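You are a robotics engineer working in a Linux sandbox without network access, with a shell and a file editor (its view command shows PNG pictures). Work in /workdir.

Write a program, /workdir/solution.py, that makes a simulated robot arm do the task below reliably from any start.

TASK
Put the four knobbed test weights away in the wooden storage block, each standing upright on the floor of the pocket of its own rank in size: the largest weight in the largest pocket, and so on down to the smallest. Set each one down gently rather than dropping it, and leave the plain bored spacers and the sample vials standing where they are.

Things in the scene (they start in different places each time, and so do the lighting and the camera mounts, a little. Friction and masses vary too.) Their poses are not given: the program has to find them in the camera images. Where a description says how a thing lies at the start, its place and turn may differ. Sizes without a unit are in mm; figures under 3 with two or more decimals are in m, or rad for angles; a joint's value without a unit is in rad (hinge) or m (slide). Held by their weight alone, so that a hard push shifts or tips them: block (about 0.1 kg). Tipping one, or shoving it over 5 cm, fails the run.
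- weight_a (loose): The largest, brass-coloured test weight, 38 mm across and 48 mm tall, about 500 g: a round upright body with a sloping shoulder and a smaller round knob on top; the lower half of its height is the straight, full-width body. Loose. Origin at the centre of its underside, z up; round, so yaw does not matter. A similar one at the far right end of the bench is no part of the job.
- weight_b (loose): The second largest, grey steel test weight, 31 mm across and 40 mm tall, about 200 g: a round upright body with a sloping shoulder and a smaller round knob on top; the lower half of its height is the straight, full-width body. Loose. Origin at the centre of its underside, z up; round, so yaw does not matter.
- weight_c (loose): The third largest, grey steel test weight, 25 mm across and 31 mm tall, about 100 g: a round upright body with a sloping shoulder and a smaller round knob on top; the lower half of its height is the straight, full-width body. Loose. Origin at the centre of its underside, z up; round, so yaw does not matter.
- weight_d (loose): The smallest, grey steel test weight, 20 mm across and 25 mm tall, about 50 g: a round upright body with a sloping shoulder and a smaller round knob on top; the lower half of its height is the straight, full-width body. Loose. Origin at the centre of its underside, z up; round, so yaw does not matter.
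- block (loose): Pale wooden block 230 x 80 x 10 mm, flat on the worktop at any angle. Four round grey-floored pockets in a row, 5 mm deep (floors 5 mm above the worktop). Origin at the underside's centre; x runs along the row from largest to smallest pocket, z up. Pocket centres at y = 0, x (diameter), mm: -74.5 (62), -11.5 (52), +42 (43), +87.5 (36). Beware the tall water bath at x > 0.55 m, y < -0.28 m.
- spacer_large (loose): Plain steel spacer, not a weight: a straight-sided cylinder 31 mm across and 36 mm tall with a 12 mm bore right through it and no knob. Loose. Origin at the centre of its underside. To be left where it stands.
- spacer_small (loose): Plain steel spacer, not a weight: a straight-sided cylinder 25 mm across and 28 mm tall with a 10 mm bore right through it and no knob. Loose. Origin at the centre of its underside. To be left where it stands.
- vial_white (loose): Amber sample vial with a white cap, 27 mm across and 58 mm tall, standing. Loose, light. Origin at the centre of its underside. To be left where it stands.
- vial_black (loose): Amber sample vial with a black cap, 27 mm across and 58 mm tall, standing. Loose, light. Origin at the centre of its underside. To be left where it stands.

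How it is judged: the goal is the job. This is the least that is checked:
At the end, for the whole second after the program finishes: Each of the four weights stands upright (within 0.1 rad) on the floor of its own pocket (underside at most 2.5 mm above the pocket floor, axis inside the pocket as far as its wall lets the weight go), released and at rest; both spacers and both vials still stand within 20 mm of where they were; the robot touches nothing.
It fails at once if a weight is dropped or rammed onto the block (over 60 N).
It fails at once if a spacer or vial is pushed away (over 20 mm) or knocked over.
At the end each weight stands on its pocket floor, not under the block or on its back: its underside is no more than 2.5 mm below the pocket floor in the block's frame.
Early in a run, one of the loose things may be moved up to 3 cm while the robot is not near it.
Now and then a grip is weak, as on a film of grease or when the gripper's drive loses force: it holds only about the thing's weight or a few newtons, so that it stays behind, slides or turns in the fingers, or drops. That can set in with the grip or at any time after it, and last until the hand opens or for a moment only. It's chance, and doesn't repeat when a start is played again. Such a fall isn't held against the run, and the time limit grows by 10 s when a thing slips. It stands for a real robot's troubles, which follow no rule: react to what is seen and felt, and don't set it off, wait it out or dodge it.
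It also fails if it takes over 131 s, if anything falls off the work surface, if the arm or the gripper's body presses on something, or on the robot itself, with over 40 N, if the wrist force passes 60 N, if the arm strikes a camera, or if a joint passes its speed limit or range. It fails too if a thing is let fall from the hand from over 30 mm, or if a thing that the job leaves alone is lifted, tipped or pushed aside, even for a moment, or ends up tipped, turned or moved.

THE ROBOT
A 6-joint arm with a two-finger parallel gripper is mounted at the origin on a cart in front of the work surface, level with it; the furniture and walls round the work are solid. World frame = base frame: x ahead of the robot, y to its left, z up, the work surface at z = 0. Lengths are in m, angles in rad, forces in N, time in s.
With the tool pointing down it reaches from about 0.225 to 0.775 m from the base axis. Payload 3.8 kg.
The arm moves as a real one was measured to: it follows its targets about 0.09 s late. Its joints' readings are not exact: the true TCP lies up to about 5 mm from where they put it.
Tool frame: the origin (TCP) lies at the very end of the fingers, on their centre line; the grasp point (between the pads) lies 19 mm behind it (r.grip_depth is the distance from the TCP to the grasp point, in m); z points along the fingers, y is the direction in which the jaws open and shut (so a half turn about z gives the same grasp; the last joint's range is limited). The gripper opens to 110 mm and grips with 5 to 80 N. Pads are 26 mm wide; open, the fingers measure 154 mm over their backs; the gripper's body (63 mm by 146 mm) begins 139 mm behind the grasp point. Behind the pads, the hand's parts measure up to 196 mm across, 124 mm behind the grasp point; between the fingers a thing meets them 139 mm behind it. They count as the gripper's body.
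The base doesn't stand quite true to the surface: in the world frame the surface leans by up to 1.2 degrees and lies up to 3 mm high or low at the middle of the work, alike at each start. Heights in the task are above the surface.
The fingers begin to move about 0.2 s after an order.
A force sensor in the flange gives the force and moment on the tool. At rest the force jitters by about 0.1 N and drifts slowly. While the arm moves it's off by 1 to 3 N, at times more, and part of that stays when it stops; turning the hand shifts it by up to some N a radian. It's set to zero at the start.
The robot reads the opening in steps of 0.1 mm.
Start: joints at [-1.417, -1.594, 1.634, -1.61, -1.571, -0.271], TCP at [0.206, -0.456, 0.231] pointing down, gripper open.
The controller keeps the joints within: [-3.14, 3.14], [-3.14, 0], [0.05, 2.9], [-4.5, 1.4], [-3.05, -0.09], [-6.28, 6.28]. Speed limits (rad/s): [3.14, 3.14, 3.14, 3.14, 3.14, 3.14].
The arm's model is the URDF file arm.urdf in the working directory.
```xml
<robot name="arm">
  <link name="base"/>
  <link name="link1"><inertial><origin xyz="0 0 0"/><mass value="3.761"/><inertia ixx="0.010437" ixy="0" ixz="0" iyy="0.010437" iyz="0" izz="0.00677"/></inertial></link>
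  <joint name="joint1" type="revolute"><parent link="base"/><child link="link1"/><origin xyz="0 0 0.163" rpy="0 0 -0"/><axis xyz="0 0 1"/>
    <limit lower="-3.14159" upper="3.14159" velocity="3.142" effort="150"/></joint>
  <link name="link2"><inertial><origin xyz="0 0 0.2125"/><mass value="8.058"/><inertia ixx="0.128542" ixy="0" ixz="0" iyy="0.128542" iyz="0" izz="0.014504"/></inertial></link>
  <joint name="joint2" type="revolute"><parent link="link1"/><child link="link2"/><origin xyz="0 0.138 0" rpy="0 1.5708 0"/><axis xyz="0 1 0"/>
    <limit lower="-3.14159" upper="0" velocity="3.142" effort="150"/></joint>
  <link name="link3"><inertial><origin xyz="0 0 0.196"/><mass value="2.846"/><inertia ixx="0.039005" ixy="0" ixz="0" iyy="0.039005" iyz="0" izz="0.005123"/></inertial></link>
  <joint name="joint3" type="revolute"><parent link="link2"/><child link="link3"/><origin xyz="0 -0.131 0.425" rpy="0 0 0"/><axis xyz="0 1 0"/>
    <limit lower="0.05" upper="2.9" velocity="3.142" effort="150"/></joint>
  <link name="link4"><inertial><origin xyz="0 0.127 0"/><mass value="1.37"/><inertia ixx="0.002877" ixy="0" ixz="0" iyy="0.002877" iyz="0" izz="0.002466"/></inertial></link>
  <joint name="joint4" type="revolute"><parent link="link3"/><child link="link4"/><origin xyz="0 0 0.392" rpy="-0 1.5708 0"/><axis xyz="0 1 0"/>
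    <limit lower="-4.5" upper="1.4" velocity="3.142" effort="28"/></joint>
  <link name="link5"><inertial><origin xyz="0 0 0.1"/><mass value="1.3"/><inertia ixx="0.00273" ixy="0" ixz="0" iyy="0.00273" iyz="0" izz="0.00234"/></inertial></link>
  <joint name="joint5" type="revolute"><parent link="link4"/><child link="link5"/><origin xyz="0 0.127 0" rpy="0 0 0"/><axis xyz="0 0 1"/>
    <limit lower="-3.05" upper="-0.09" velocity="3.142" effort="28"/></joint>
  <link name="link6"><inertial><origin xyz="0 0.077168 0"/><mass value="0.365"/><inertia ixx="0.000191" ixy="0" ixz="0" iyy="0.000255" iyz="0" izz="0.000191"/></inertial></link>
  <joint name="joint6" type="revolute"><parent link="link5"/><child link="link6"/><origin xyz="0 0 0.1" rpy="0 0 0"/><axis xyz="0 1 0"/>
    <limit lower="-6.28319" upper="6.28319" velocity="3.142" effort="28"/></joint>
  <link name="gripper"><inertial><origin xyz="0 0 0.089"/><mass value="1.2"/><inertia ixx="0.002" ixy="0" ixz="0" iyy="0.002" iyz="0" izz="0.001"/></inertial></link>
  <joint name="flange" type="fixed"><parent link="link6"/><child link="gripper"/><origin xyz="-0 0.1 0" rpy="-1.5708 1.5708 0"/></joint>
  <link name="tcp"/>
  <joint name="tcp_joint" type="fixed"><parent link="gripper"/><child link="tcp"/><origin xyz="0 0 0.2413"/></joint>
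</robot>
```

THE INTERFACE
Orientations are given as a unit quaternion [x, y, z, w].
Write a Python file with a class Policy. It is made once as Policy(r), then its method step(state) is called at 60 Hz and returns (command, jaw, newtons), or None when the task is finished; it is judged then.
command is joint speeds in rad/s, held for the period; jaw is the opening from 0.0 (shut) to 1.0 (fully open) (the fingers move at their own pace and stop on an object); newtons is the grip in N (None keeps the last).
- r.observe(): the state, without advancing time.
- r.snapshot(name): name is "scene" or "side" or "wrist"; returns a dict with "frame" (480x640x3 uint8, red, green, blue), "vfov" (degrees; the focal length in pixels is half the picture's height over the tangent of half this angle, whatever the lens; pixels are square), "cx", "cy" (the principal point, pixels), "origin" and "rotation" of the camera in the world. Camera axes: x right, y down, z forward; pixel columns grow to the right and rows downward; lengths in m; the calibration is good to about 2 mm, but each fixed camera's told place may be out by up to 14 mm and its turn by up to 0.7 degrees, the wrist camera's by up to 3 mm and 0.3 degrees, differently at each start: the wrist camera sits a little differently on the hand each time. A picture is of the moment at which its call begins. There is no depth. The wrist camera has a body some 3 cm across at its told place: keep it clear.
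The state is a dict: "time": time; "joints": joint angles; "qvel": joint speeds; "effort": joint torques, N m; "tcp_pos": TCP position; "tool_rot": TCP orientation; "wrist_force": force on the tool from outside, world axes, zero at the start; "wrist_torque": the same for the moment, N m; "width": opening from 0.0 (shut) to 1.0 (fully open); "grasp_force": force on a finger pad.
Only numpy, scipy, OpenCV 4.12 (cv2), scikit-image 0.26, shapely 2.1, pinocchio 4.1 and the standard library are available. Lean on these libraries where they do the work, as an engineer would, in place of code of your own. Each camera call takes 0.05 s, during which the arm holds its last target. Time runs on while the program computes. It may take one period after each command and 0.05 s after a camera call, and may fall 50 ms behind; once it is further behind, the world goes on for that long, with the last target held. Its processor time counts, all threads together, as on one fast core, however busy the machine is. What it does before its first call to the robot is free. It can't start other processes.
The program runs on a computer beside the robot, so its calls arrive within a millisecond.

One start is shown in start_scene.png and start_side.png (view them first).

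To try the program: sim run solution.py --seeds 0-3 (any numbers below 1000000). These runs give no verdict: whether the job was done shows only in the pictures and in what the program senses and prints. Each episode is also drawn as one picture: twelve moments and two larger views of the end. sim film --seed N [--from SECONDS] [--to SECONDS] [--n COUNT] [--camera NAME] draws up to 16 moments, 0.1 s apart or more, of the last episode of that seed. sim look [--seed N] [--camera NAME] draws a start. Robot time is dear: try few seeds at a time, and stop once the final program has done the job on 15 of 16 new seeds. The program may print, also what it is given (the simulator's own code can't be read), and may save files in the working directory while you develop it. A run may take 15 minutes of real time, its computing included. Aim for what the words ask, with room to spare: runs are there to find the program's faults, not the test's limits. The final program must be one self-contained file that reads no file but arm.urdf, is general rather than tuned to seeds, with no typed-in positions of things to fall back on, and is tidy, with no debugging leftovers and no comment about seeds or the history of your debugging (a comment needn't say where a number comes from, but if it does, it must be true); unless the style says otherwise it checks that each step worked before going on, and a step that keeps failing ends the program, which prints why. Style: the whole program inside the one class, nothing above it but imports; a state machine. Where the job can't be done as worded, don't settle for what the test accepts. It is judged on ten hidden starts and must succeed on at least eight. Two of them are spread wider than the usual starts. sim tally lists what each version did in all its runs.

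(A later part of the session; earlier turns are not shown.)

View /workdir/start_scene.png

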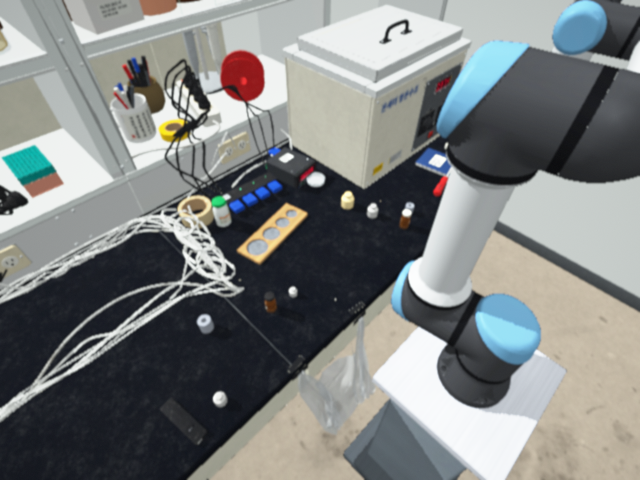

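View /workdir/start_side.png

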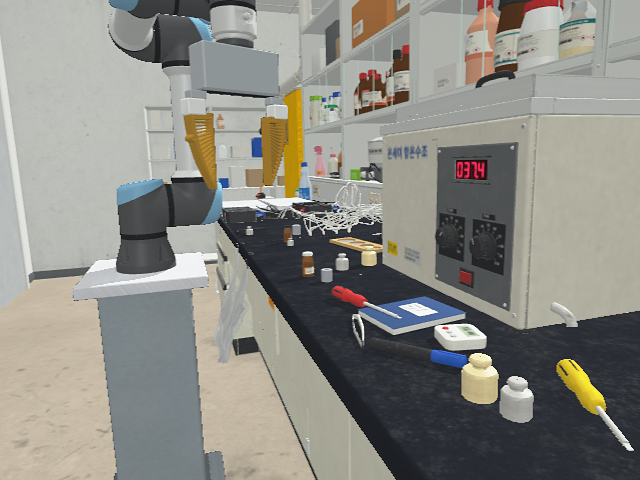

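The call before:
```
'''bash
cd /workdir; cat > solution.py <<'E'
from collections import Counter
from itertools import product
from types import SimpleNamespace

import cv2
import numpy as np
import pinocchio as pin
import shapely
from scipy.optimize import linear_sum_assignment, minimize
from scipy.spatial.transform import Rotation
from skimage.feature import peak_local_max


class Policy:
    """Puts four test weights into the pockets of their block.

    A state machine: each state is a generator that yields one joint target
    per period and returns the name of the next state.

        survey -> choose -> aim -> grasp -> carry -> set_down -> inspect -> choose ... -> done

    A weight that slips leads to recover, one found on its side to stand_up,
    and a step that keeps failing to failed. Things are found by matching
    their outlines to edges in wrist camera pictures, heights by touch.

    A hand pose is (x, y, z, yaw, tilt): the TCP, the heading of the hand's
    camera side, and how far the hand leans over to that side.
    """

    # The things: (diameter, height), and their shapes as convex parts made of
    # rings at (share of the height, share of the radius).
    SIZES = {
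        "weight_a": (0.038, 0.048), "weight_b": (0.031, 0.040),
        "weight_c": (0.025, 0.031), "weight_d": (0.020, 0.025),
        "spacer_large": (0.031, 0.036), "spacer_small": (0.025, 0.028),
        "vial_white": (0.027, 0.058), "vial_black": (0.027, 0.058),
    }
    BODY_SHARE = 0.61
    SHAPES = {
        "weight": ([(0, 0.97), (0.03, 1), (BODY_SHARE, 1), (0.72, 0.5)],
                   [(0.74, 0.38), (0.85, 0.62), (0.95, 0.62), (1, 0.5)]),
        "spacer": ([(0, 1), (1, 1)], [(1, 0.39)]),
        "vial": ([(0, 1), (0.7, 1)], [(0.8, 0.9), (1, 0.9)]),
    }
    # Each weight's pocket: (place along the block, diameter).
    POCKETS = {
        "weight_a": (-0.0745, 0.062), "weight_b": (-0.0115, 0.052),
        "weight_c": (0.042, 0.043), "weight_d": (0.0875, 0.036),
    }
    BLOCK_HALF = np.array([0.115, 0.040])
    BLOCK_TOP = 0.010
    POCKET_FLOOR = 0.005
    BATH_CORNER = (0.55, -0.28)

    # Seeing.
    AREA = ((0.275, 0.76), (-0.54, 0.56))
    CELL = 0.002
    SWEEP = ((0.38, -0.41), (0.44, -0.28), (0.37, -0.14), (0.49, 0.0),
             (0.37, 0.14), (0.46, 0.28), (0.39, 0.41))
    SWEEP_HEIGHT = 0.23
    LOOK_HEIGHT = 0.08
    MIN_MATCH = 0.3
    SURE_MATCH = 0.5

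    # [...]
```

View /workdir/m.png

```text
shift [-2.0425 -0.1597 -0.    ] block [ 0.5265  0.0349 -0.0037  4.9246] 0.48 bench [-0.0114 -0.0059  0.0028] t [0.1086 0.3543 1.2611]
36
[-1.32 -0.62  0.57  0.28 -1.07  0.16  0.22  0.22] [ 0.3877 -0.394   0.0008] ['weight_c']
[-0.22  0.19  0.23  0.17  0.14  0.22  0.48  0.48] [ 0.3305 -0.2493 -0.0022] ['vial_white']
[-0.68 -0.3   0.17  0.22 -0.53 -0.08  0.17  0.17] [ 0.3855 -0.4496  0.0038] []
[-0.38 -0.05  0.09 -0.01 -0.03  0.14  0.23  0.23] [ 0.3395 -0.3167 -0.0052] []
[-1.27 -0.51  0.33  0.21 -0.97  0.56  0.22  0.22] [ 0.407   0.332  -0.0037] ['spacer_small']
[0.41 0.29 0.23 0.21 0.29 0.24 0.27 0.27] [ 0.4512  0.2222 -0.0022] ['weight_a']
[-2.   -1.41 -0.54  0.47 -1.7  -1.04  0.15  0.15] [ 0.523   0.3953 -0.0052] ['weight_d']
[-0.16  0.15  0.14  0.15  0.23  0.19  0.19  0.19] [ 0.5197  0.2509 -0.0037] []
shift [-2.0397  0.0976 -0.    ] block [ 0.4916 -0.1018 -0.0004  4.4496] 0.56 bench [ 0.0012 -0.0024 -0.0016] t [0.0721 0.3395 1.2901]
34
[-1.44 -0.62  0.49  0.34 -1.12  0.17  0.17  0.17] [ 0.5637 -0.206  -0.0004] ['weight_c']
[-0.51  0.16  0.22  0.15  0.04  0.32  0.52  0.52] [ 0.4277  0.3275 -0.0019] ['vial_black']
[-1.29 -0.45  0.35  0.18 -0.98  0.54  0.18  0.18] [ 0.425   0.2007 -0.0019] ['spacer_small']
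[-0.5   0.57  0.28  0.21  0.15  0.3   0.29  0.29] [ 0.375  -0.246  -0.0004] ['weight_b']
[-0.7  -0.32  0.16  0.23 -0.53 -0.09  0.17  0.17] [ 0.3861 -0.4476  0.0056] []
[-1.82 -1.34 -0.42  0.49 -1.65 -0.99  0.13  0.13] [ 0.4663 -0.2727 -0.0004] ['weight_d']
[0.62 0.31 0.23 0.22 0.34 0.25 0.3  0.3 ] [ 0.467  -0.4244 -0.0004] ['weight_a']
[-1.   -0.45 -0.06  0.07 -0.66  0.02  0.37  0.37] [ 0.493   0.3649 -0.0049] ['vial_white']
[-0.03  0.19  0.18  0.22  0.29  0.24  0.24  0.24] [ 0.5292  0.2711 -0.0034] []
shift [-1.254  -2.7266  0.    ] block [ 0.494  -0.0091 -0.0024  4.019 ] 0.6 bench [-0.0124 -0.0057  0.004 ] t [0.0352 0.3261 1.4208]
36
[-0.55  0.5   0.32  0.27  0.07  0.31  0.3   0.3 ] [ 0.3885  0.172  -0.0024] ['weight_b']
[-1.11 -0.44  0.27  0.14 -0.78  0.54  0.25  0.25] [ 0.4843 -0.2785 -0.0009] ['spacer_small']
[-1.02 -0.49 -0.26 -0.14 -0.65 -0.26  0.34  0.34] [ 0.501  -0.2007 -0.0009] ['vial_white']
[-0.38  0.35  0.17  0.2   0.64  0.25  0.32  0.32] [ 0.3712 -0.3493  0.0021] ['spacer_large']
[-0.3   0.13  0.21  0.15  0.09  0.27  0.57  0.57] [ 0.479   0.3578 -0.0039] ['vial_black']
[-0.87 -0.43  0.44  0.37 -0.82  0.16  0.15  0.15] [ 0.563   0.1433 -0.0039] ['weight_c']
[-1.84 -1.28 -0.45  0.52 -1.67 -0.91  0.14  0.14] [ 0.4797  0.4227 -0.0039] ['weight_d']
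[-0.1   0.02  0.2   0.24  0.02  0.15  0.16  0.16] [ 0.3855 -0.4487  0.0051] []
[ 0.4896 -0.103   0.0029  4.4486] [0. 0. 0.] 0.4992387337791899
(np.float64(0.6390899359350655), array([ 0.4898, -0.1019,  0.0029,  4.4488])) 0.0006
(np.float64(0.5554159188990376), array([ 0.4889, -0.1032,  0.0029,  4.4493])) 0.0007
(np.float64(0.5420202074912818), array([ 0.4895, -0.1035,  0.0029,  4.4492])) 0.0006
(np.float64(0.5795311538749942), array([ 0.4904, -0.1029,  0.0029,  4.4503])) 0.0016
(np.float64(0.5398955624722589), array([ 0.4895, -0.1035,  0.0029,  4.4494])) 0.0009
(np.float64(0.5414027673952159), array([ 0.4901, -0.1023,  0.0029,  4.4485])) -0.0001
(np.float64(0.6926302024018924), array([ 0.4989, -0.0911,  0.0029,  4.4469])) 0.0021
(np.float64(0.6925801123366786), array([ 0.4989, -0.0911,  0.0029,  4.4472])) 0.0019
(np.float64(0.6808387948010498), array([ 0.499 , -0.0912,  0.0029,  4.4451])) 0.0021
(np.float64(0.681838135146952), array([ 0.4989, -0.0911,  0.0029,  4.4464])) 0.0022
(np.float64(0.6952484482442272), array([ 0.4989, -0.0911,  0.0029,  4.4462])) 0.0021
[ 0.49   -0.1023 -0.0016  4.4494] [-0.002   0.0001  0.    ] 0.5105342071554445
(np.float64(0.6310061768272399), array([ 0.4913, -0.1015, -0.0016,  4.4491])) 0.0007
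(np.float64(0.5647060537374555), array([ 0.4905, -0.1019, -0.0016,  4.4494])) 0.0006
(np.float64(0.5887676506874733), array([ 0.4897, -0.1021, -0.0016,  4.4491])) 0.0005
(np.float64(0.5049063346034914), array([ 0.4894, -0.103 , -0.0016,  4.4465])) 0.0015
(np.float64(0.5803816487690548), array([ 0.4897, -0.1021, -0.0016,  4.4486])) 0.001
(np.float64(0.6404145719703409), array([ 0.4904, -0.1028, -0.0016,  4.4482])) 0.0001
(np.float64(0.5659876440558779), array([ 0.5   , -0.0885, -0.0016,  4.4517])) 0.0019
(np.float64(0.5659794346403875), array([ 0.5   , -0.0884, -0.0016,  4.4524])) 0.0021
(np.float64(0.5091161839376598), array([ 0.5001, -0.0885, -0.0016,  4.4528])) 0.0023
(np.float64(0.5081103450797361), array([ 0.5001, -0.0885, -0.0016,  4.4515])) 0.0024
(np.float64(0.5203095547657082), array([ 0.5002, -0.0887, -0.0016,  4.4497])) 0.0023
```

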